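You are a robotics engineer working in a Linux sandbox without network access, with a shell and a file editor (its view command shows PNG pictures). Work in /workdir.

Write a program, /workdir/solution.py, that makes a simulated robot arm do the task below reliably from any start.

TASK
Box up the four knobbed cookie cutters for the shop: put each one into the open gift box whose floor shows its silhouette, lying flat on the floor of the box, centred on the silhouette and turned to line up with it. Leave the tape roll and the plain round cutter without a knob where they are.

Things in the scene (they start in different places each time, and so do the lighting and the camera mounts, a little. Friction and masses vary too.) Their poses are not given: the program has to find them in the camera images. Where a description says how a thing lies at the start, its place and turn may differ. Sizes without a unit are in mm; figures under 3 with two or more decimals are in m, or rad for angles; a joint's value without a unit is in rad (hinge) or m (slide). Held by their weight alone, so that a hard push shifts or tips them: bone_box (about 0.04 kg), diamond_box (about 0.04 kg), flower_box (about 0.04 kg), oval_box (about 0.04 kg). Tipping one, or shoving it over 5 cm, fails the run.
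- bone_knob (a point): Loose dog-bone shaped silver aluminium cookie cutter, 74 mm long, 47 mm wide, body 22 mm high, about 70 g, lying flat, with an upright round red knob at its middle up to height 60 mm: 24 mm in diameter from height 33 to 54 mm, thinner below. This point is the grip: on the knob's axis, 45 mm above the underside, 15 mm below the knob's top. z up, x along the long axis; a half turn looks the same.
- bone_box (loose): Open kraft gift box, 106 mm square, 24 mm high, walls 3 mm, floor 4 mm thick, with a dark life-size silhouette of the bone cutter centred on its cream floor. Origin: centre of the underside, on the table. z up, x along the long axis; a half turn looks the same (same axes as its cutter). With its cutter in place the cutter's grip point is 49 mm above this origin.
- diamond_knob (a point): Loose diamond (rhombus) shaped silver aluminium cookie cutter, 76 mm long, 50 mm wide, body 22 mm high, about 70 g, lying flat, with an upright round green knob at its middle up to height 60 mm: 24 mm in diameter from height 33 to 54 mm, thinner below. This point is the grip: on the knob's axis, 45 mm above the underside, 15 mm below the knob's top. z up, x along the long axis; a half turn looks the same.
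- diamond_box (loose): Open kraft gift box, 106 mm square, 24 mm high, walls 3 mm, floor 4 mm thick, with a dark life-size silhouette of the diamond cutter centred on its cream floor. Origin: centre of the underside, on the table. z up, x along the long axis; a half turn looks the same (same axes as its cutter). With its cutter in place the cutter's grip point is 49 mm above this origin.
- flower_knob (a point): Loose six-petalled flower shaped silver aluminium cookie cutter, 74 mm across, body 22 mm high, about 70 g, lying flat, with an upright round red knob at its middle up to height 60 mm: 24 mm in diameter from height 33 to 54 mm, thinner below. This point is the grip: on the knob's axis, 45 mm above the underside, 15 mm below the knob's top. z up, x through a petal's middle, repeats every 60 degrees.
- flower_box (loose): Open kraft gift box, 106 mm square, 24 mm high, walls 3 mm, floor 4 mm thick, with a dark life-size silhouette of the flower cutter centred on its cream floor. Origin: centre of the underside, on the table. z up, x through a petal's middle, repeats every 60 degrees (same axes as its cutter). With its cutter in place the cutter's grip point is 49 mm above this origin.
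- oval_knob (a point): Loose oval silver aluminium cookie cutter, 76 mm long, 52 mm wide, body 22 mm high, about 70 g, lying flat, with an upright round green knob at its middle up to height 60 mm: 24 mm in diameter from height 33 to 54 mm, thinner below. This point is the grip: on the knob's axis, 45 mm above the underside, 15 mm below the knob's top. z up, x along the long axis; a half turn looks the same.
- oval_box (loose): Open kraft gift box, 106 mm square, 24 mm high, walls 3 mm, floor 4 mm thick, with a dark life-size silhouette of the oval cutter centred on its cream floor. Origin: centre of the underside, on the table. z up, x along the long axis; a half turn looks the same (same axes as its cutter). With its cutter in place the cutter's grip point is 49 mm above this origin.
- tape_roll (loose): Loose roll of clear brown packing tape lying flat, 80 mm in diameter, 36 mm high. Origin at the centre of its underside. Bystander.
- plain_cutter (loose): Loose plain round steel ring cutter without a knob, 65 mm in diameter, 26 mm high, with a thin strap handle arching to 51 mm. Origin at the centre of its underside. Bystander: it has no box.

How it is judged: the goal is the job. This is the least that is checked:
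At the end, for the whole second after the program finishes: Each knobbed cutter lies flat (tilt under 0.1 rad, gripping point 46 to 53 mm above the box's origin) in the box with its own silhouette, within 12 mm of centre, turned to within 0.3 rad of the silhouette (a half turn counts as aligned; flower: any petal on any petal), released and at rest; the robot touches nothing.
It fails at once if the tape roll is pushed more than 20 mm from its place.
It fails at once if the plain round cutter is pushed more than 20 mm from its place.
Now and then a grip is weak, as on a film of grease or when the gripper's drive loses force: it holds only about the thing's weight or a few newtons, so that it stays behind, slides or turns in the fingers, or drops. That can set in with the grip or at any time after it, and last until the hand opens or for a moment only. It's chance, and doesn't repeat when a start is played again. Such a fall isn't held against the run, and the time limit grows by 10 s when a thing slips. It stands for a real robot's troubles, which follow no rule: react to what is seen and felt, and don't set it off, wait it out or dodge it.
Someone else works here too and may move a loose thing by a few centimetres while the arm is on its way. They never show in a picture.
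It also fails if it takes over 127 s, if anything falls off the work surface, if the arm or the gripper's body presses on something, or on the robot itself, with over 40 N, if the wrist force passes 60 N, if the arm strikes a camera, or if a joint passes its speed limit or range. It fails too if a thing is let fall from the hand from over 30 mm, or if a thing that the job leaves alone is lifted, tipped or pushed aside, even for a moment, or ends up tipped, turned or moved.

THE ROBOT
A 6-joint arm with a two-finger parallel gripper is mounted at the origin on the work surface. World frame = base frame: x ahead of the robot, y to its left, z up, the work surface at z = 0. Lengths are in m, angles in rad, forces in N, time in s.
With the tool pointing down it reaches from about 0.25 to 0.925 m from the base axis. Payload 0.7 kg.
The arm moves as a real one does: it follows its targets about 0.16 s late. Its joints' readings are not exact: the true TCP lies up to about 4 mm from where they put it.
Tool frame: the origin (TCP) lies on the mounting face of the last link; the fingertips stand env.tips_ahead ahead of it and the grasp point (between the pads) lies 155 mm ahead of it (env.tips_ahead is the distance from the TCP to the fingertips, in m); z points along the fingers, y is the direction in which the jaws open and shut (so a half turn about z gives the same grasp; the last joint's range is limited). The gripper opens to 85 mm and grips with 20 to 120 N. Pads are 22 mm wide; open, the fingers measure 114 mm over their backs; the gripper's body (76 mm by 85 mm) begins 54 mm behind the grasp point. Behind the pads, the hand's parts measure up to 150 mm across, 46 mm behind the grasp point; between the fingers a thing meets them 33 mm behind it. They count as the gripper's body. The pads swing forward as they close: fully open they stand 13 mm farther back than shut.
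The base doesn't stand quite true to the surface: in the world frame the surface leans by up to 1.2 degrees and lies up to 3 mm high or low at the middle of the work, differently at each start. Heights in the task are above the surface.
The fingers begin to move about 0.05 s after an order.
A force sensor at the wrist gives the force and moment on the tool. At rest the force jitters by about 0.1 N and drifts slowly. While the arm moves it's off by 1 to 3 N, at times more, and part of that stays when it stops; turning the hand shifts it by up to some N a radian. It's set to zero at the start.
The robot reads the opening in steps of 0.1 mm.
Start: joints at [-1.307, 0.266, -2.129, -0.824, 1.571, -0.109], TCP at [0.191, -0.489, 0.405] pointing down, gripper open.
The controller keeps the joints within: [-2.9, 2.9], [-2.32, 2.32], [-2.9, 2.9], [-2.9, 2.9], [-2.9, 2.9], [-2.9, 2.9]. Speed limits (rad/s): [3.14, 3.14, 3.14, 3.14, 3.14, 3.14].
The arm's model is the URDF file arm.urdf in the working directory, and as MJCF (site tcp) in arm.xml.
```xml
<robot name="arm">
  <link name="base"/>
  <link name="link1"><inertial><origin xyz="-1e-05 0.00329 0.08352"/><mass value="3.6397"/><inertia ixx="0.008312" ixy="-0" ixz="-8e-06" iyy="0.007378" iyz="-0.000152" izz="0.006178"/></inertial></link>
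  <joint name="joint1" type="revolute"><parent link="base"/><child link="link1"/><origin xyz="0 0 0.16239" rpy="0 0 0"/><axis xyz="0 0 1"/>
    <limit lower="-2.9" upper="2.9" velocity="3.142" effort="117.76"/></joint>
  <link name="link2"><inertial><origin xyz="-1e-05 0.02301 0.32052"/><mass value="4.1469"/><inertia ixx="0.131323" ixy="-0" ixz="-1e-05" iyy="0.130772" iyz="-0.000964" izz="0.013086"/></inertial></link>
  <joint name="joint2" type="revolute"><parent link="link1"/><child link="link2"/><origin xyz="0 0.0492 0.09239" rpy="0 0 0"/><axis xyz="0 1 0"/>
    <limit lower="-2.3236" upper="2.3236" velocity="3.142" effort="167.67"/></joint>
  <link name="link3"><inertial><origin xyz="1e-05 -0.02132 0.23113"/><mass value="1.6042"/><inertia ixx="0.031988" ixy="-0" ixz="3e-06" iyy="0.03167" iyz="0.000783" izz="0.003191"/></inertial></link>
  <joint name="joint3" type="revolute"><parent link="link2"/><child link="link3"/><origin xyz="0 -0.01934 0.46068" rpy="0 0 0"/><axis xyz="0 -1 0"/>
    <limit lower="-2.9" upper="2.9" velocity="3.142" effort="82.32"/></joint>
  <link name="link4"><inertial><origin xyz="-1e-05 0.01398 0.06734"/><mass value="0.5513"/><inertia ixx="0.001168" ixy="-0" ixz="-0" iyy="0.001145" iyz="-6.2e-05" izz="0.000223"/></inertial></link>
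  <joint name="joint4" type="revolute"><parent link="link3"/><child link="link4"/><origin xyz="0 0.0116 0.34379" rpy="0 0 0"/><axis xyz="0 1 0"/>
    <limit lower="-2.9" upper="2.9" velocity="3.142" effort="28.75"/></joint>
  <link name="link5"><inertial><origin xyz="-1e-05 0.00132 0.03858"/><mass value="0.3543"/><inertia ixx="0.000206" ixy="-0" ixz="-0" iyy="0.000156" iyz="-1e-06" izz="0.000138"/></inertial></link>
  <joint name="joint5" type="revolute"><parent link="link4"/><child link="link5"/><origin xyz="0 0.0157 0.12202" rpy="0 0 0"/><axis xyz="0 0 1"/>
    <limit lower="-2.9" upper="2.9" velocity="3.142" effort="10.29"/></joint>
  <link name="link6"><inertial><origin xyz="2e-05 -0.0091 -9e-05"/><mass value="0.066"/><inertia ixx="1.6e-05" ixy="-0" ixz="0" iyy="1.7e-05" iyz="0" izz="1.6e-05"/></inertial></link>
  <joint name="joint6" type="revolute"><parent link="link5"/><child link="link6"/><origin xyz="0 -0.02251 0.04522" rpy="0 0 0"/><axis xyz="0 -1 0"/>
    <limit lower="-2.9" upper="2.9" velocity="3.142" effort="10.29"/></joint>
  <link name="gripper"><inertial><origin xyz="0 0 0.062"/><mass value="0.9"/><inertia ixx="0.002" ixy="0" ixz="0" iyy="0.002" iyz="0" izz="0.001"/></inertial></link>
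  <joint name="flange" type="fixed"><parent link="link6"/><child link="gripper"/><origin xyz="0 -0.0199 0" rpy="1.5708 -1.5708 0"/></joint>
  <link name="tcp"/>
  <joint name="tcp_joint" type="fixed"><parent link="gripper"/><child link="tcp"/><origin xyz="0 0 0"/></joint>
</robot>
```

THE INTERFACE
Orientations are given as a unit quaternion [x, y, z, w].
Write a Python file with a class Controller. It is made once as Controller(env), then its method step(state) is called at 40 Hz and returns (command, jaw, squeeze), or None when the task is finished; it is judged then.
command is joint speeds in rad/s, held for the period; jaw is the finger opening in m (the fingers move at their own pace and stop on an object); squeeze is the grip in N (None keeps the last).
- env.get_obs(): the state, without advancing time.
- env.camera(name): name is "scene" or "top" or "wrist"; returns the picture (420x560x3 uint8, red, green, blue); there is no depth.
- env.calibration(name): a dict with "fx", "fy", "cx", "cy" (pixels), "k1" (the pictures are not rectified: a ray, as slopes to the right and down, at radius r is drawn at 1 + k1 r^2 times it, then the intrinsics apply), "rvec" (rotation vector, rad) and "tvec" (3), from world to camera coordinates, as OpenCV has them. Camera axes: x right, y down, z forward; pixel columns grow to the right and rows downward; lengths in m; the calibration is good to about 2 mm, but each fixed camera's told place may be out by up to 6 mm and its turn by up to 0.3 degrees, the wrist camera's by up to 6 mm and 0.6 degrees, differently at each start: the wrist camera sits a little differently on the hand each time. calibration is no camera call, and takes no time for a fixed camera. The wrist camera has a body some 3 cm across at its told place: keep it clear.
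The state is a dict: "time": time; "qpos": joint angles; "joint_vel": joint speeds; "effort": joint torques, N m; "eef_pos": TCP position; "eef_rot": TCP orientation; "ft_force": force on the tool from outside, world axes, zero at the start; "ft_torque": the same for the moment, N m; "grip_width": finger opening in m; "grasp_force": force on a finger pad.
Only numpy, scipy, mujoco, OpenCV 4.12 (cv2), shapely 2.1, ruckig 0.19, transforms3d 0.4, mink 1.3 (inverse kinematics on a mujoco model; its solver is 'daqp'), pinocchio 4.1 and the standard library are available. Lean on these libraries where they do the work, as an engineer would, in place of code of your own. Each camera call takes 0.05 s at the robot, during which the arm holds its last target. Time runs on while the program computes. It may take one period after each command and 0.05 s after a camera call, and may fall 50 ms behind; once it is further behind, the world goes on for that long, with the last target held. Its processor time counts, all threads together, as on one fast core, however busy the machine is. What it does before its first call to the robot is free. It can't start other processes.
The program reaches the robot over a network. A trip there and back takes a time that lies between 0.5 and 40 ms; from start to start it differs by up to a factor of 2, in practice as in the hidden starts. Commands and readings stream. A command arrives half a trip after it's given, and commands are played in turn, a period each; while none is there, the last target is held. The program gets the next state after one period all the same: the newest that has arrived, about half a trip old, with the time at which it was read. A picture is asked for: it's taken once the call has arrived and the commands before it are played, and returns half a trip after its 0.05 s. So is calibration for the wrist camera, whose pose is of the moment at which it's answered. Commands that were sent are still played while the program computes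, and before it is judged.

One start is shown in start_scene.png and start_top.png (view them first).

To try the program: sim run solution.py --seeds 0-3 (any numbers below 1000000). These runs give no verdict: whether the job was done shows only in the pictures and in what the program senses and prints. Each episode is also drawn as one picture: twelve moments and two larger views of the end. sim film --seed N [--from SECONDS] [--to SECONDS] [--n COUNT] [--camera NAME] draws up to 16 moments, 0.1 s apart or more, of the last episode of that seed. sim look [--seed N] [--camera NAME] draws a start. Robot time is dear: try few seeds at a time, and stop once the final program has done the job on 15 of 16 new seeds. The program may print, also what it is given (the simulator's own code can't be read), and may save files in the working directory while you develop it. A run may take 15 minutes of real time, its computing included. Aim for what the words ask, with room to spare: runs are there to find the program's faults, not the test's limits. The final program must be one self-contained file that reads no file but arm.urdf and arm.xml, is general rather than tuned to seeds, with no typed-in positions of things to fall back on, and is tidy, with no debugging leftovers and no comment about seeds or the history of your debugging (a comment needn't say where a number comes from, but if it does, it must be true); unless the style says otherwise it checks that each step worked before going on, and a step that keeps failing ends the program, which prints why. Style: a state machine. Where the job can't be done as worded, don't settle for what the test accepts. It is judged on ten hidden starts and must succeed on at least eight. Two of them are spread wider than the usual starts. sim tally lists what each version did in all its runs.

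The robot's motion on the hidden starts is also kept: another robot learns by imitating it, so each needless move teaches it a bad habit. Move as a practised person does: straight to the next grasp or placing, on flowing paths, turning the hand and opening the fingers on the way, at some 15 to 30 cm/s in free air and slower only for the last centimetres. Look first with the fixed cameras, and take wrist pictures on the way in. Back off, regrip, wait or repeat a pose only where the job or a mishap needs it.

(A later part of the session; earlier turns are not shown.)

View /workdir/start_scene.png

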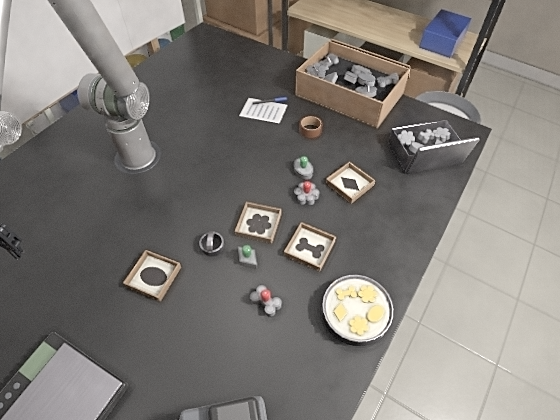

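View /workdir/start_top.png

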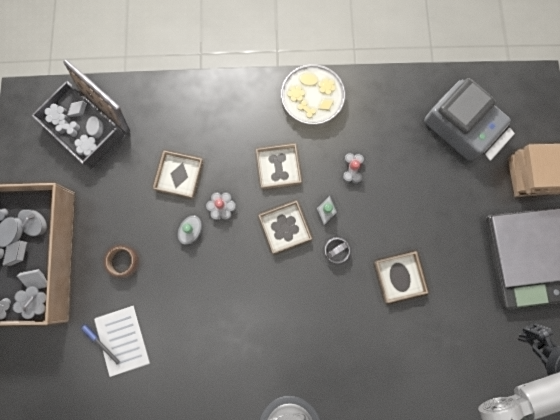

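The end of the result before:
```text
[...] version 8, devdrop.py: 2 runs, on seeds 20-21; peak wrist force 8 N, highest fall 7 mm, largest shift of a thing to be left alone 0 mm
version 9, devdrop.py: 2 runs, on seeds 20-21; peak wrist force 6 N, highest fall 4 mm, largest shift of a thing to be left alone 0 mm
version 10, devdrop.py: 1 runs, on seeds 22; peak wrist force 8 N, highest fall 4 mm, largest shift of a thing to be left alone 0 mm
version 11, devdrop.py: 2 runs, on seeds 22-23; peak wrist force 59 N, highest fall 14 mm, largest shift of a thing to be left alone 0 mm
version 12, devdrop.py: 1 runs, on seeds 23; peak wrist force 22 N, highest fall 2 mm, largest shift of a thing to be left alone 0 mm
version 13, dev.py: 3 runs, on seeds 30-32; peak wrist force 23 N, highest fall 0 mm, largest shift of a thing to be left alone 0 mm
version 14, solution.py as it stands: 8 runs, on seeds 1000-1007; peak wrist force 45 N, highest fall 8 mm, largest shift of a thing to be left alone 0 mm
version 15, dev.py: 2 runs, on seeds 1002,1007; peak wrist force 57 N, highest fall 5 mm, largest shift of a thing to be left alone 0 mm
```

```bash
cd /workdir && sed -n '310,346p;878,930p;1186,1220p' solution.py; cat show.py; diff solution.py sol_t.py; ls data/*.pkl
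```

```text
    def search(self, edges, poses, radius, level, mask):
        """The best of some poses, each also shifted sideways by up to radius (m)."""
        poses, size = np.array(poses), 2 ** level
        reach = min(int(round(radius * self.scale_at(poses[0, :3, 3]) / size)), 40)
        pad = 2 * reach + 1
        field = self.gradient(level) * (mask[::size, ::size] == 0)
        field = np.pad(field, ((0, 0), (0, 0), (pad, pad), (pad, pad)))
        windows = sliding_window_view(field, (pad, pad), axis=(2, 3))
        pixels, normals = self.draw(edges, poses)
        corner = (pixels / size).round().astype(int) + pad - reach
        where = (edges.channels, corner[..., 1].clip(0, windows.shape[2] - 1),
                 corner[..., 0].clip(0, windows.shape[3] - 1))
        normals = (normals * np.where(edges.steps < 0, -1, 1)[:, None]).astype(np.float32)[..., None, None]
        across = windows[0][where] * normals[:, :, 0] + windows[1][where] * normals[:, :, 1]
        either = edges.steps == 0
        across[:, either] = np.abs(across[:, either])
        scores = (across * np.abs(across)).mean(1)
        index, row, col = np.unravel_index(scores.argmax(), scores.shape)
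        best = poses[index].copy()
        shift = size * np.array([col - reach, row - reach])
        best[:3, 3] = self.point_at(self.project(best[:3, 3]) + shift, best[2, 3])
        return Fit(best, scores.max())

    def edge_offsets(self, edges, pixels, normals, span):
        """For each pixel, the distance along its normal to the best edge, and its contrast."""
        ticks = np.arange(-span - 2, span + 3)
        where = (pixels[:, None] + ticks[:, None] * normals[:, None]).astype(np.float32)
        profile = cv2.remap(self.channels, where, None, cv2.INTER_LINEAR, borderMode=cv2.BORDER_REPLICATE)
        profile = profile[np.arange(len(pixels)), :, edges.channels]
        slope = (profile[:, 2:] - profile[:, :-2]) / 2
        slope = np.where(edges.steps[:, None] == 0, np.abs(slope), slope * edges.steps[:, None])
        ticks = ticks[2:-2]
        peak = (slope[:, 1:-1] / (1 + (ticks / span) ** 2)).argmax(1)
        before, at, after = (slope[np.arange(len(peak)), peak + k] for k in range(3))
        fine = 0.5 * (after - before) / np.maximum(2 * at - before - after, 1e-3)
        return ticks[peak] + fine.clip(-1, 1), at

    def look_at_cutter(self):
        """Update the pose of the cutter from a wrist picture; whether it was seen."""
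        name, twin = self.name, TWIN[self.name]
        view, _ = self.wrist_view()
        knob = self.own_knob(view, self.cutters[name], 0.12)
        if knob is None:
            return False
        table = self.boxes[name][2, 3] if name in self.upset else None
        fit = near_cutter(view, name, knob, self.cutters[name], table)
        if name in self.unsure:
            other = near_cutter(view, twin, knob, self.cutters[name])
            if other.quality > max(fit.quality, GOOD_FIT):
                self.cutters[name], self.name, fit = self.cutters[twin], twin, other
        if fit.quality > GOOD_FIT:
            self.unsure -= {name, twin}
        name = self.name
        if not trusted(fit, self.cutters[name]):
            shift = knob.position - on_axis(self.cutters[name], KNOB_MIDDLE)
            self.cutters[name] = pose(shift) @ self.cutters[name]
            return False
        self.cutters[name] = fit.pose
        if (distance(fit.pose[:3, 3], self.boxes[name][:3, 3]) < 0.025
                and self.update_box(view, fit.pose, 0.02, empty=False)
                and lies_in_place(name, fit.pose, self.boxes[name])):
            self.todo.discard(name)
        return True

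    def look_at_box(self, radius=0.05):
        """Update the cutter in the hand and its box from a wrist picture; whether both were seen."""
        name = self.name
        view, hand = self.wrist_view()
        expected = hand @ self.held
        knob = self.own_knob(view, expected, 0.02)
        cutter = held_cutter(view, name, knob, expected) if knob else NO_FIT
        # If its outline stays unreadable, the screw will do: the check after release sees its turn.
        seen = trusted(cutter, expected) or (cutter.pose is not None and self.leg.misses >= 2)
        if seen:
            self.held = np.linalg.inv(hand) @ cutter.pose
        return self.update_box(view, hand @ self.held, radius, empty=True) and seen

    def update_box(self, view, cutter, radius, empty):
        """Fit the cutter's box to what the cutter leaves in view; whether that worked."""
        name = self.name
        box = near_box(view, name if empty else None, self.boxes[name], radius,
                       view.covered(cutter_solids(name, cutter)), name in self.seen_boxes)
        if not trusted(box, self.boxes[name]):
            return False
        self.boxes[name] = box.pose
        self.seen_boxes.add(name)
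        return True

    def in_sight(self, point):
        """Whether a point is near and inside the wrist picture, clear of the fingers."""

    def review(self):
        """With the hand clear, see from above that no boxed cutter has since been shifted."""
        if self.motion.upright.time_left > 0:
            return None
        view = self.fixed_view("top")
        for name, box in self.boxes.items():
            self.name = name
            knob = self.own_knob(view, self.cutters[name], 0.06)
            if knob is None or name in self.reviewed:
                continue
            seen = far_filled_box(view, box)
            if seen.quality > 0.7 and distance(knob.position, seen.pose[:3, 3]) > 0.011:
                self.mishap("a boxed cutter seems shifted")
                self.boxes[name] = seen.pose
                self.cutters[name][:2, 3] = knob.position[:2]
                self.todo.add(name)
                self.reviewed.add(name)
        return self.choose() if self.todo else self.finished

    def finished(self):
        print(f"{self.now['time']:.1f} s: all four cutters were seen in place.")
import sys,pickle
from solution import *
np.set_printoptions(precision=4,suppress=True,linewidth=170)
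def load(t): return pickle.load(open(f'data/r_{t}.pkl','rb'))
def ov(v,e,p,im,col):
    for u in v.project(transform(p,e.points)): cv2.circle(im,tuple((u+.5).astype(int).tolist()),1,col,-1)
def sheet(ims,f='m0.png'):
    while len(ims)%3: ims.append(ims[0]*0)
    cv2.imwrite(f,np.vstack([np.hstack(ims[k:k+3]) for k in range(0,len(ims),3)]))
if __name__=='__main__':
    L=load(sys.argv[1]);t0,t1=float(sys.argv[2]),float(sys.argv[3]);st=sys.argv[4:] ;ims=[]
    for i,p in enumerate(L['pics']):
        if not t0<=p['t']<=t1 or (st and p['state'] not in st): continue
        v=View(p['im'],p['lens'],p['cam']);im=p['im'][...,::-1].copy();txt=f"{i} {p['t']:.1f} {p['state']}"
        for fn,k,n,(P,q),dt in L['fits']:
            if k!=i or fn=='find_pads':continue
            txt+=f' {fn[5]}{q:.2f}'
            if P is None: continue
            print(i,round(p['t'],2),p['state'],fn,n,P[:3,3],P[:2,2],round(yaw_of(P),3),round(q,2),round(dt*1e3),(np.linalg.inv(p['cam'])@P)[:3,3] if fn.endswith('cutter') else '')
            ov(v,CUTTER_EDGES[n] if fn.endswith('cutter') else box_edges(n,P,v.eye),P,im,(255,0,0) if fn.endswith('cutter') else (0,0,255))
        cv2.putText(im,txt,(5,18),0,.55,(0,255,255),2);ims.append(im)
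    sheet(ims[:12])
379a380
>         self.sharp = (np.exp(-(offsets/1.3)**2)*(contrast/(contrast+3)).clip(0,1)*(contrast>0))[seen].mean()
data/p0_1080.pkl
data/p1_1082.pkl
data/p2_1081.pkl
data/p3_1084.pkl
data/r_07e7.pkl
data/r_1ae0.pkl
data/r_211e.pkl
data/r_25af.pkl
data/r_3c14.pkl
data/r_49d5.pkl
data/r_61be.pkl
data/r_635f.pkl
data/r_660e.pkl
data/r_7b07.pkl
data/r_809f.pkl
data/r_8a36.pkl
data/r_8eb7.pkl
data/r_9727.pkl
data/r_9751.pkl
data/r_aa27.pkl
data/r_b562.pkl
data/r_bfff.pkl
data/r_c4c1.pkl
data/r_c875.pkl
data/r_d8da.pkl
data/r_d9a4.pkl
data/r_f9b4.pkl
data/r_fa24.pkl
data/w2266.pkl
data/w2267.pkl
```

```bash
cd /workdir && cat > t11.py <<'E'
from show import *
for t in sys.argv[1:]:
  L=load(t);print(t)
  T=np.array([l['st']['time'] for l in L['log']]);H=np.array([l['hand'][:3,3] for l in L['log']]);V=np.gradient(H,axis=0)/np.maximum(np.gradient(T),.01)[:,None]
  out={}
  for fn,k,n,(P,q),dt in L['fits']:
    if fn in('find_pads',) or P is None or q<.5: continue
    p=L['pics'][k]
    if fn=='held_cutter' or n!=p['name']: continue
    j=np.abs(T-p['t']).argmin()
    out.setdefault((fn[5],n,p['state']),[]).append('%5.1f(%.2f v%.2f %dms)'%(P[2,3]*1e3,q,np.hypot(*V[j,:2]),dt*1e3))
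    out[(fn[5],n,p['state'])+('xy',)]=P[:2,3].round(2)
  for k,v in list(out.items())[:48]:
    if len(k)==3 and k[2]!='withdraw': print('  ',k[0],k[1].ljust(8),out[k+('xy',)],' '.join(v[:4]), '| w', ' '.join(out.get(('c',k[1],'withdraw'),[''])[:1]) if k[0]=='b' else '')
E
python3 t11.py d8da 660e c875 809f 25af 9727 f9b4 3c14 8a36 635f fa24 b562 d9a4 211e 61be aa27 bfff 07e7
```

```text
d8da
   c diamond  [ 0.38 -0.29]   4.1(0.99 v0.11 15ms)   3.6(0.98 v0.01 20ms) | w 
   c diamond  [0.38 0.21]  84.8(0.85 v0.26 15ms)  74.1(0.94 v0.02 15ms) | w 
   b diamond  [0.38 0.2 ]   3.6(0.96 v0.26 8ms)   2.0(0.96 v0.02 3ms) | w   7.3(0.85 v0.01 11ms)
   c oval     [0.43 0.06]   0.3(1.00 v0.24 15ms)   0.4(1.00 v0.11 21ms) | w 
   c oval     [0.55 0.31]  81.0(0.93 v0.25 20ms)  62.8(0.96 v0.03 19ms) | w 
   b oval     [0.56 0.31]  -5.4(1.00 v0.25 6ms)  -5.7(1.00 v0.03 4ms) | w   0.1(0.89 v0.01 19ms)
   c bone     [0.65 0.17]  -3.7(0.91 v0.16 27ms)  -2.1(0.94 v0.09 23ms) | w 
   c bone     [ 0.5  -0.34]  83.0(0.88 v0.15 24ms)  59.3(0.78 v0.03 15ms) | w 
   b bone     [ 0.51 -0.35]  -7.6(0.88 v0.15 7ms)  -6.9(0.91 v0.03 3ms) | w   5.4(0.90 v0.00 18ms)
   c flower   [ 0.59 -0.24]  -1.4(0.98 v0.26 15ms)  -1.9(0.96 v0.03 12ms)  -1.7(0.96 v0.01 16ms)  -1.5(0.97 v0.07 20ms) | w 
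   c flower   [ 0.61 -0.05]  79.3(0.95 v0.26 15ms)  66.4(0.96 v0.01 16ms) | w 
   b flower   [ 0.61 -0.06]  -4.0(1.00 v0.26 7ms)  -4.4(0.98 v0.01 7ms) | w   1.1(0.90 v0.00 16ms)
660e
   c oval     [ 0.5 -0.3]  -6.3(1.00 v0.12 14ms) | w 
   c oval     [ 0.52 -0.43]  80.7(0.96 v0.23 19ms)  56.0(0.88 v0.01 13ms) | w 
   b oval     [ 0.52 -0.44] -12.4(0.98 v0.23 8ms) -12.3(0.89 v0.01 7ms) | w  -5.6(0.83 v0.01 11ms)
   c flower   [ 0.47 -0.15]  -3.3(0.98 v0.09 11ms) | w 
   c flower   [0.64 0.34]  78.1(0.96 v0.16 11ms)  65.9(0.88 v0.03 11ms) | w 
   b flower   [0.63 0.34]   4.2(0.87 v0.16 3ms)   3.7(0.86 v0.03 7ms) | w   6.6(0.87 v0.00 15ms)
   c bone     [0.49 0.26]   3.4(0.85 v0.24 23ms)   2.3(0.93 v0.08 19ms) | w 
   c bone     [0.6 0. ]  77.8(0.78 v0.26 27ms)  64.7(0.80 v0.04 23ms) | w 
   b bone     [0.6  0.01]  -4.9(0.98 v0.26 7ms)  -4.5(0.96 v0.04 4ms) | w   2.0(0.77 v0.00 19ms)
   c diamond  [0.67 0.12]   0.5(0.95 v0.13 19ms)   0.1(0.95 v0.02 11ms) | w 
   c diamond  [0.48 0.06]  79.7(0.98 v0.15 19ms)  69.1(0.90 v0.05 15ms) | w 
   b diamond  [0.47 0.06]  -7.2(0.94 v0.15 7ms)  -6.3(0.88 v0.05 4ms) | w   3.3(0.88 v0.00 15ms)
c875
   c flower   [ 0.48 -0.14]  -4.2(0.95 v0.12 14ms) | w 
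   c flower   [0.56 0.23]  80.8(0.91 v0.21 17ms)  65.7(0.92 v0.07 11ms) | w 
   b flower   [0.56 0.24]  -1.4(0.99 v0.21 5ms)  -1.8(0.98 v0.07 3ms) | w   1.6(0.89 v0.00 7ms)
   c diamond  [0.53 0.38]   0.0(1.00 v0.11 16ms)   0.3(1.00 v0.01 17ms) | w 
   c diamond  [0.42 0.08]  79.8(0.96 v0.19 15ms)  62.0(0.82 v0.02 21ms) | w 
   b diamond  [0.42 0.08] -10.6(1.00 v0.19 4ms)  -9.4(1.00 v0.02 3ms) | w   0.3(0.81 v0.00 15ms)
   c bone     [0.52 0.05]  -2.9(0.95 v0.24 11ms)  -1.9(0.93 v0.07 11ms) | w 
   c bone     [ 0.62 -0.2 ]  80.6(0.85 v0.19 15ms)  62.5(0.87 v0.03 15ms) | w 
   b bone     [ 0.63 -0.2 ]  -7.2(0.97 v0.19 4ms)  -7.1(1.00 v0.03 3ms) | w   1.6(0.76 v0.00 27ms)
   c oval     [ 0.45 -0.04]  -5.4(0.97 v0.08 19ms)  -5.5(0.97 v0.02 20ms) | w 
   c oval     [ 0.36 -0.42]  81.2(0.70 v0.14 15ms)  55.8(0.79 v0.02 15ms) | w 
   b oval     [ 0.36 -0.42] -15.0(0.98 v0.14 8ms) -14.1(0.99 v0.02 4ms) | w  -4.9(0.89 v0.01 20ms)
809f
   c flower   [ 0.57 -0.26]   1.9(0.94 v0.20 11ms)   2.0(0.96 v0.06 11ms) | w 
   c flower   [0.63 0.19]  85.6(0.95 v0.22 10ms)  69.9(0.94 v0.06 11ms) | w 
   b flower   [0.63 0.2 ]  -2.1(0.99 v0.22 3ms)  -2.7(1.00 v0.06 3ms) | w   2.5(0.92 v0.00 11ms)
   c oval     [0.64 0.08]  -2.0(1.00 v0.25 11ms)  -0.4(1.00 v0.01 12ms) | w 
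   c oval     [ 0.66 -0.1 ]  82.1(0.95 v0.24 19ms)  65.4(0.90 v0.04 23ms) | w 
   b oval     [ 0.67 -0.1 ]  -4.5(1.00 v0.24 7ms)  -4.0(1.00 v0.04 6ms) | w   2.8(0.94 v0.01 11ms)
   c diamond  [0.49 0.38]   0.6(1.00 v0.12 11ms)   0.4(0.98 v0.01 19ms) | w 
   c diamond  [0.42 0.09]  76.8(0.85 v0.26 24ms)  73.8(0.73 v0.02 19ms) | w 
   b diamond  [0.41 0.09]   0.1(0.99 v0.26 7ms)  -0.5(1.00 v0.02 7ms) | w   5.7(0.80 v0.01 23ms)
   c bone     [0.35 0.34]   3.5(0.95 v0.11 20ms) | w 
   c bone     [ 0.46 -0.43]  86.5(0.76 v0.27 23ms)  72.9(0.72 v0.02 23ms) | w 
   b bone     [ 0.46 -0.43]   0.1(0.99 v0.27 7ms)   1.4(0.98 v0.02 4ms) | w   6.6(0.88 v0.00 20ms)
25af
   c flower   [ 0.54 -0.37]   1.3(0.98 v0.27 19ms)   0.9(0.96 v0.06 16ms) | w 
   c flower   [ 0.42 -0.39]  79.9(0.96 v0.24 15ms)  69.3(0.96 v0.00 15ms) | w 
   b flower   [ 0.42 -0.39]  -3.9(0.99 v0.24 8ms)  -3.9(0.95 v0.00 3ms) | w   2.4(0.91 v0.00 11ms)
   c bone     [ 0.35 -0.24]  -2.5(0.95 v0.11 15ms) | w 
   c bone     [ 0.61 -0.22]  80.2(0.80 v0.27 27ms)  67.1(0.77 v0.03 27ms) | w 
   b bone     [ 0.62 -0.22]  -1.7(1.00 v0.27 8ms)  -1.7(0.94 v0.03 8ms) | w   4.0(0.88 v0.00 20ms)
   c diamond  [0.51 0.29]  -3.6(0.99 v0.11 20ms) | w 
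   c diamond  [0.41 0.18]  79.2(0.96 v0.19 20ms)  64.8(0.96 v0.01 23ms) | w 
   b diamond  [0.41 0.18]  -9.3(0.94 v0.19 7ms)  -8.8(1.00 v0.01 7ms) | w  -2.3(0.96 v0.00 23ms)
   c oval     [0.4  0.33]  -7.3(0.99 v0.25 24ms)  -7.8(0.98 v0.08 19ms) | w 
   c oval     [0.56 0.15]  81.7(0.99 v0.26 20ms)  61.3(0.93 v0.03 23ms) | w 
   b oval     [0.57 0.14]  -7.1(0.99 v0.26 3ms)  -6.5(1.00 v0.03 3ms) | w   0.1(0.85 v0.00 16ms)
9727
   c diamond  [ 0.46 -0.13]   3.3(0.91 v0.12 23ms) | w 
   c diamond  [ 0.67 -0.01]  81.4(0.86 v0.27 23ms)  64.4(0.75 v0.05 27ms) | w 
   b diamond  [ 0.68 -0.01]  -3.4(0.98 v0.27 7ms)  -2.7(0.98 v0.05 8ms) | w   2.8(0.88 v0.00 23ms)
   c flower   [0.59 0.11]   1.6(0.99 v0.12 19ms) | w 
   c flower   [0.62 0.33]  85.8(0.94 v0.18 23ms)  73.3(0.92 v0.05 23ms) | w 
   b flower   [0.62 0.34]   2.6(0.97 v0.18 7ms)   2.3(0.89 v0.05 8ms) | w   4.0(0.91 v0.00 23ms)
   c bone     [0.5  0.28]   3.8(0.89 v0.12 27ms) | w 
   c bone     [ 0.53 -0.01]  82.1(0.91 v0.24 31ms)  72.2(0.84 v0.03 27ms) | w 
   b bone     [ 0.54 -0.02]  -1.5(0.99 v0.24 8ms)  -0.6(0.99 v0.03 8ms) | w   5.1(0.80 v0.00 27ms)
   c oval     [ 0.66 -0.18]  -2.5(1.00 v0.27 23ms)  -1.5(1.00 v0.01 23ms) | w 
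   c oval     [ 0.49 -0.37]  80.7(0.94 v0.26 27ms)  71.5(0.97 v0.05 23ms) | w 
   b oval     [ 0.49 -0.37]  -3.1(1.00 v0.26 7ms)  -2.5(0.98 v0.05 7ms) | w   3.3(0.90 v0.00 27ms)
f9b4
   c diamond  [ 0.47 -0.15]  -2.7(0.95 v0.12 22ms) | w 
   c diamond  [ 0.6  -0.12]  78.1(0.85 v0.22 36ms)  67.9(0.75 v0.05 27ms) | w 
   b diamond  [ 0.61 -0.11]   0.4(0.94 v0.22 6ms)  -0.7(0.95 v0.05 7ms) | w   1.6(0.87 v0.00 23ms)
   c bone     [0.59 0.09]   2.8(0.92 v0.09 27ms)   3.0(0.93 v0.03 28ms) | w 
   c bone     [0.46 0.12]  82.9(0.88 v0.15 27ms)  70.8(0.81 v0.03 31ms) | w 
   b bone     [0.45 0.13]  -1.2(0.98 v0.15 4ms)  -0.8(0.97 v0.03 7ms) | w   5.6(0.75 v0.01 31ms)
   c oval     [0.55 0.29]   4.4(0.99 v0.12 23ms) | w 
   c oval     [0.7  0.13]  85.8(0.94 v0.26 32ms)  68.1(0.95 v0.04 23ms) | w 
   b oval     [0.7  0.13]  -0.7(1.00 v0.26 7ms)  -0.2(0.96 v0.04 7ms) | w   5.8(0.89 v0.00 27ms)
   c flower   [0.55 0.41]   7.5(0.95 v0.11 19ms) | w 
   c flower   [ 0.49 -0.29]  89.5(0.95 v0.26 23ms)  60.4(0.91 v0.01 27ms) | w 
   b flower   [ 0.49 -0.29] -10.0(1.00 v0.26 7ms)  -9.1(1.00 v0.01 8ms) | w  -1.9(0.92 v0.00 34ms)
3c14
   c bone     [ 0.42 -0.12]   1.2(0.92 v0.06 26ms) | w 
   c bone     [0.43 0.03]  79.8(0.84 v0.15 30ms)  68.6(0.75 v0.04 31ms) | w 
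   b bone     [0.43 0.03]  -1.3(1.00 v0.15 7ms)  -2.0(0.94 v0.04 7ms) | w   5.9(0.90 v0.01 31ms)
   c oval     [0.55 0.04]  -0.3(0.99 v0.23 27ms)  -1.5(1.00 v0.08 26ms) | w 
   c oval     [ 0.47 -0.37]  79.0(0.99 v0.13 31ms)  64.2(0.90 v0.03 27ms) | w 
   b oval     [ 0.47 -0.38]  -3.5(0.89 v0.13 11ms)  -3.3(0.96 v0.03 7ms) | w   4.0(0.90 v0.00 23ms)
   c flower   [ 0.59 -0.21]   0.5(0.96 v0.26 27ms)  -1.3(0.98 v0.12 24ms) | w 
   c flower   [0.55 0.19]  80.1(0.96 v0.26 19ms)  64.6(0.95 v0.03 19ms) | w 
   b flower   [0.55 0.2 ]  -3.5(0.97 v0.26 7ms)  -4.1(0.97 v0.03 7ms) | w   3.8(0.94 v0.00 24ms)
   c diamond  [0.4  0.29]   0.3(1.00 v0.11 23ms) | w 
   c diamond  [ 0.67 -0.01]  78.5(0.80 v0.17 23ms)  60.5(0.81 v0.04 23ms) | w 
   b diamond  [ 0.67 -0.02]  -6.6(0.91 v0.17 8ms)  -6.1(0.96 v0.04 7ms) | w   3.5(0.93 v0.00 28ms)
8a36
   c oval     [ 0.42 -0.1 ]   0.1(1.00 v0.11 23ms) | w 
   c oval     [0.41 0.13]  78.5(0.98 v0.23 24ms)  70.6(0.90 v0.06 27ms) | w 
   b oval     [0.41 0.14]  -0.2(0.94 v0.23 7ms)  -2.0(0.90 v0.06 4ms) | w   3.5(0.95 v0.00 23ms)
   c flower   [0.55 0.1 ]  -0.7(0.97 v0.24 17ms)  -2.0(0.98 v0.09 22ms) | w 
   c flower   [0.63 0.19]  78.2(0.95 v0.25 23ms)  63.3(0.91 v0.03 23ms) | w 
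   b flower   [0.63 0.2 ]  -6.5(0.98 v0.25 11ms)  -7.3(0.93 v0.03 3ms) | w  -1.6(0.88 v0.01 19ms)
   c diamond  [ 0.66 -0.07]  -3.8(0.97 v0.12 31ms)  -4.9(0.97 v0.02 23ms)  -3.8(0.96 v0.01 22ms)   1.5(0.92 v0.12 23ms) | w 
   c diamond  [ 0.65 -0.07]  83.3(0.84 v0.26 47ms)  60.9(0.66 v0.03 30ms) | w 
   b diamond  [ 0.65 -0.07]  -6.5(0.99 v0.26 19ms)  -6.7(0.94 v0.03 8ms) | w   1.2(0.72 v0.00 196ms)
   c bone     [ 0.63 -0.26]  -0.7(0.88 v0.25 31ms)  -0.8(0.92 v0.12 28ms) | w 
   b bone     [ 0.4  -0.33]   2.8(0.93 v0.26 7ms)   2.1(0.98 v0.05 8ms) | w   7.4(0.80 v0.00 35ms)
   c bone     [ 0.4  -0.33]  72.8(0.85 v0.05 26ms) | w 
635f
   c bone     [0.48 0.02]   3.4(0.91 v0.26 31ms)   3.0(0.89 v0.13 27ms) | w 
   c bone     [ 0.63 -0.12]  82.4(0.83 v0.20 28ms)  65.7(0.85 v0.02 23ms) | w 
   b bone     [ 0.64 -0.12]  -4.5(1.00 v0.20 9ms)  -3.9(0.94 v0.02 7ms) | w   0.9(0.79 v0.00 35ms)
   c oval     [ 0.42 -0.09]   1.5(1.00 v0.10 31ms) | w 
   c oval     [0.64 0.17]  81.2(0.97 v0.22 27ms)  71.6(0.92 v0.06 27ms) | w 
   b oval     [0.64 0.18]   4.3(0.86 v0.22 7ms)   3.4(0.76 v0.06 8ms) | w   3.2(0.95 v0.00 27ms)
   c diamond  [0.56 0.37]   4.3(0.96 v0.11 27ms) | w 
   b diamond  [0.46 0.23]   1.6(0.99 v0.23 7ms)   1.2(0.95 v0.04 8ms) | w   7.3(0.90 v0.01 28ms)
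   c diamond  [0.46 0.24]  74.2(0.90 v0.04 23ms) | w 
   c flower   [0.36 0.34]   5.8(0.94 v0.13 21ms) | w 
   c flower   [ 0.36 -0.31]  87.5(0.98 v0.25 39ms)  67.5(0.97 v0.02 19ms) | w 
   b flower   [ 0.36 -0.32]  -3.2(0.99 v0.25 15ms)  -2.9(0.94 v0.02 7ms) | w   4.8(0.87 v0.00 23ms)
fa24
   c bone     [ 0.56 -0.37]   2.2(0.72 v0.27 32ms)   1.4(0.88 v0.10 27ms) | w 
   c bone     [0.45 0.17]  79.5(0.89 v0.18 31ms)  62.1(0.86 v0.04 34ms) | w 
   b bone     [0.45 0.18]  -8.6(0.83 v0.18 7ms)  -8.5(0.95 v0.04 6ms) | w   1.9(0.85 v0.00 31ms)
   c oval     [0.44 0.31]  -4.6(0.91 v0.11 24ms) | w 
   c oval     [0.65 0.25]  82.8(0.95 v0.25 23ms)  66.2(0.85 v0.05 27ms) | w 
   b oval     [0.65 0.25]  -6.2(0.86 v0.25 8ms)  -6.8(0.97 v0.05 7ms) | w   0.4(0.95 v0.00 26ms)
   c flower   [0.6 0.1]   0.0(0.75 v0.24 27ms)  -2.8(0.95 v0.08 23ms) | w 
   c flower   [ 0.57 -0.12]  79.8(0.93 v0.26 54ms)  66.2(0.90 v0.04 20ms) | w 
   b flower   [ 0.57 -0.12]  -4.4(0.86 v0.26 15ms)  -4.7(0.98 v0.04 7ms) | w   2.4(0.83 v0.00 23ms)
   c diamond  [ 0.52 -0.29]   3.4(0.83 v0.24 19ms)   0.6(0.92 v0.10 24ms) | w 
   c diamond  [ 0.38 -0.23]  77.9(0.91 v0.18 20ms)  70.6(0.91 v0.05 24ms) | w 
   b diamond  [ 0.38 -0.22]   0.0(0.86 v0.18 8ms)  -2.0(0.81 v0.05 3ms) | w   1.9(0.91 v0.00 25ms)
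b562
   c flower   [ 0.44 -0.14]   2.6(0.99 v0.12 27ms) | w 
   c flower   [0.62 0.22]  84.2(0.91 v0.23 20ms)  65.8(0.89 v0.04 19ms) | w 
   b flower   [0.62 0.22]  -1.7(0.99 v0.23 7ms)  -2.4(1.00 v0.04 7ms) | w   5.7(0.92 v0.00 24ms)
   c bone     [ 0.57 -0.04]   2.9(0.92 v0.26 23ms)   3.7(0.91 v0.06 33ms) | w 
   c bone     [0.49 0.09]  83.1(0.79 v0.16 43ms)  70.2(0.81 v0.03 27ms) | w 
   b bone     [0.49 0.09]  -2.4(0.98 v0.16 12ms)  -2.7(1.00 v0.03 8ms) | w   5.0(0.81 v0.00 27ms)
   c oval     [0.41 0.37]  -2.9(0.99 v0.26 26ms)  -4.0(0.98 v0.08 23ms) | w 
   c oval     [ 0.68 -0.14]  80.5(0.96 v0.15 23ms)  64.8(0.90 v0.04 27ms) | w 
   b oval     [ 0.68 -0.15]   3.0(0.94 v0.15 9ms)   2.6(0.90 v0.04 8ms) | w   8.3(0.93 v0.00 27ms)
   c diamond  [ 0.53 -0.42]   5.8(0.98 v0.08 31ms)   5.8(0.97 v0.02 19ms)   9.3(0.90 v0.01 24ms) | w 
   c diamond  [ 0.54 -0.4 ]  88.7(0.86 v0.14 26ms)  78.8(0.53 v0.03 28ms) | w 
   b diamond  [ 0.53 -0.42]   3.1(0.91 v0.14 3ms)   2.5(0.98 v0.03 3ms) | w 
d9a4
   c bone     [ 0.52 -0.34]  -1.1(0.96 v0.17 30ms)  -1.3(0.94 v0.11 23ms) | w 
   c bone     [ 0.37 -0.4 ]  79.0(0.84 v0.14 27ms)  67.8(0.77 v0.03 36ms) | w 
   b bone     [ 0.36 -0.4 ]  -4.9(0.91 v0.14 11ms)  -4.0(0.95 v0.03 7ms) | w   3.3(0.80 v0.00 28ms)
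   c oval     [ 0.43 -0.2 ]   0.2(1.00 v0.26 23ms)  -0.2(0.98 v0.04 27ms) | w 
   c oval     [0.68 0.21]  80.7(0.92 v0.27 27ms)  62.5(0.88 v0.03 28ms) | w 
   b oval     [0.68 0.22]  -4.1(1.00 v0.27 8ms)  -4.2(0.97 v0.03 7ms) | w   1.4(0.93 v0.00 19ms)
   c flower   [0.41 0.42]   3.8(0.98 v0.13 15ms) | w 
   c flower   [0.46 0.09]  82.6(0.96 v0.26 23ms)  70.6(0.98 v0.01 23ms) | w 
   b flower   [0.46 0.09]  -0.4(0.99 v0.26 7ms)  -0.7(0.98 v0.01 8ms) | w   4.5(0.88 v0.00 20ms)
   c diamond  [0.41 0.25]   3.4(0.97 v0.26 19ms)   3.5(1.00 v0.05 24ms) | w 
   c diamond  [ 0.66 -0.08]  83.5(0.98 v0.27 27ms)  63.4(0.91 v0.02 19ms) | w 
   b diamond  [ 0.66 -0.08]  -6.2(0.99 v0.27 11ms)  -5.7(0.97 v0.02 7ms) | w   1.2(0.86 v0.00 28ms)
211e
   c diamond  [ 0.52 -0.06]   7.5(0.71 v0.12 50ms) | w 
   b diamond  [ 0.48 -0.37]  -1.3(0.87 v0.27 51ms)  -1.6(0.98 v0.04 3ms) | w   8.2(0.90 v0.00 19ms)
   c flower   [ 0.56 -0.2 ]   4.2(0.84 v0.12 24ms) | w 
   b flower   [0.69 0.03]  -0.3(0.92 v0.20 7ms)  -0.3(0.98 v0.05 7ms) | w   6.7(0.85 v0.00 23ms)
   c oval     [ 0.66 -0.16]   5.4(0.77 v0.27 31ms)   2.1(0.97 v0.02 23ms) | w 
   b oval     [0.43 0.2 ]  -6.6(0.98 v0.15 8ms)  -6.5(1.00 v0.01 7ms) | w   0.2(0.81 v0.01 23ms)
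   c bone     [0.45 0.48]  -4.9(0.81 v0.11 27ms)  -6.4(0.90 v0.02 28ms) | w 
   b bone     [0.58 0.22]  -2.4(0.87 v0.26 7ms)  -3.2(0.97 v0.04 7ms) | w   4.1(0.85 v0.00 29ms)
61be
   c diamond  [ 0.44 -0.19]  -2.8(0.99 v0.11 31ms) | w 
   b diamond  [ 0.68 -0.02]  -1.0(0.98 v0.27 11ms)  -1.0(0.92 v0.04 7ms) | w   5.8(0.87 v0.00 27ms)
   c bone     [ 0.57 -0.09]   0.4(0.95 v0.13 15ms)   0.4(0.90 v0.06 27ms) | w 
   b bone     [0.43 0.03]  -2.0(0.96 v0.21 7ms)  -2.4(0.93 v0.06 3ms) | w   2.8(0.83 v0.00 31ms)
   c flower   [0.58 0.12]   1.5(0.99 v0.26 28ms)   0.6(0.97 v0.03 24ms) | w 
   b flower   [ 0.49 -0.42]  -7.0(0.97 v0.26 8ms)  -6.7(0.98 v0.03 8ms) | w  -0.1(0.83 v0.01 23ms)
   c oval     [ 0.69 -0.2 ]   0.5(0.98 v0.26 27ms)   0.0(1.00 v0.01 26ms) | w 
   b oval     [0.59 0.27]  -0.6(0.95 v0.26 7ms)  -0.4(0.93 v0.05 7ms) | w   6.2(0.87 v0.00 40ms)
aa27
   c bone     [ 0.55 -0.03]   2.5(0.79 v0.26 27ms)   2.0(0.93 v0.04 28ms) | w 
   b bone     [0.54 0.12]   3.3(0.87 v0.12 11ms)   2.2(0.94 v0.02 8ms) | w   7.0(0.70 v0.00 48ms)
   c flower   [0.4  0.24]   1.7(0.85 v0.13 15ms) | w 
   b flower   [0.65 0.25]   2.6(0.91 v0.27 7ms)   2.4(0.95 v0.07 7ms) | w   7.6(0.78 v0.00 30ms)
   c diamond  [0.53 0.33]   6.9(0.78 v0.13 28ms) | w 
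   b diamond  [ 0.7  -0.15]  -0.6(0.99 v0.26 8ms)  -0.2(0.98 v0.05 8ms) | w   6.9(0.83 v0.00 24ms)
   c oval     [ 0.51 -0.13]   4.1(0.77 v0.23 25ms)   1.6(0.99 v0.09 27ms) | w 
   b oval     [ 0.47 -0.37]  -2.5(0.96 v0.25 7ms)  -1.2(0.84 v0.06 7ms) | w   4.6(0.85 v0.00 23ms)
bfff
   c flower   [ 0.41 -0.23]  -0.5(0.96 v0.14 28ms) | w 
   b flower   [ 0.53 -0.05]  11.4(0.84 v0.22 12ms)  10.8(0.78 v0.06 12ms) | w   1.6(0.96 v0.01 27ms)
   c diamond  [0.71 0.08]   0.0(0.98 v0.12 19ms) | w 
   b diamond  [0.51 0.11]  -4.7(0.99 v0.27 7ms)  -5.6(0.98 v0.02 7ms) | w   1.3(0.86 v0.00 39ms)
   c oval     [0.63 0.3 ]  -0.9(1.00 v0.24 32ms)  -0.4(1.00 v0.10 28ms)  -1.2(0.97 v0.00 20ms)  -0.6(0.94 v0.02 44ms) | w 
   b oval     [0.63 0.3 ]  10.2(0.91 v0.20 7ms)  10.4(0.71 v0.05 60ms)  12.3(0.61 v0.01 52ms)  13.9(0.68 v0.00 31ms) | w  -1.0(0.93 v0.01 44ms)
   b oval     [0.63 0.3 ]  17.0(0.69 v0.05 87ms) | w  -1.0(0.93 v0.01 44ms)
07e7
   c bone     [0.63 0.12]   7.9(0.67 v0.26 51ms)   6.2(0.77 v0.15 52ms) | w 
   b bone     [0.61 0.3 ]   4.9(0.98 v0.17 7ms)   4.4(0.81 v0.04 7ms) | w   0.4(0.69 v0.00 52ms)
   c oval     [0.56 0.42]  -2.8(0.97 v0.11 27ms)  -5.0(0.99 v0.01 31ms) | w 
   b oval     [0.5  0.13]  -2.9(0.86 v0.26 7ms)  -3.7(1.00 v0.02 3ms) | w   3.4(0.90 v0.00 23ms)
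   c diamond  [0.42 0.31]  15.7(0.76 v0.12 27ms) | w 
   b diamond  [ 0.53 -0.15]  -1.9(0.89 v0.25 11ms)  -3.0(1.00 v0.01 8ms)  -2.6(1.00 v0.00 8ms)  -2.2(1.00 v0.02 8ms) | w
```

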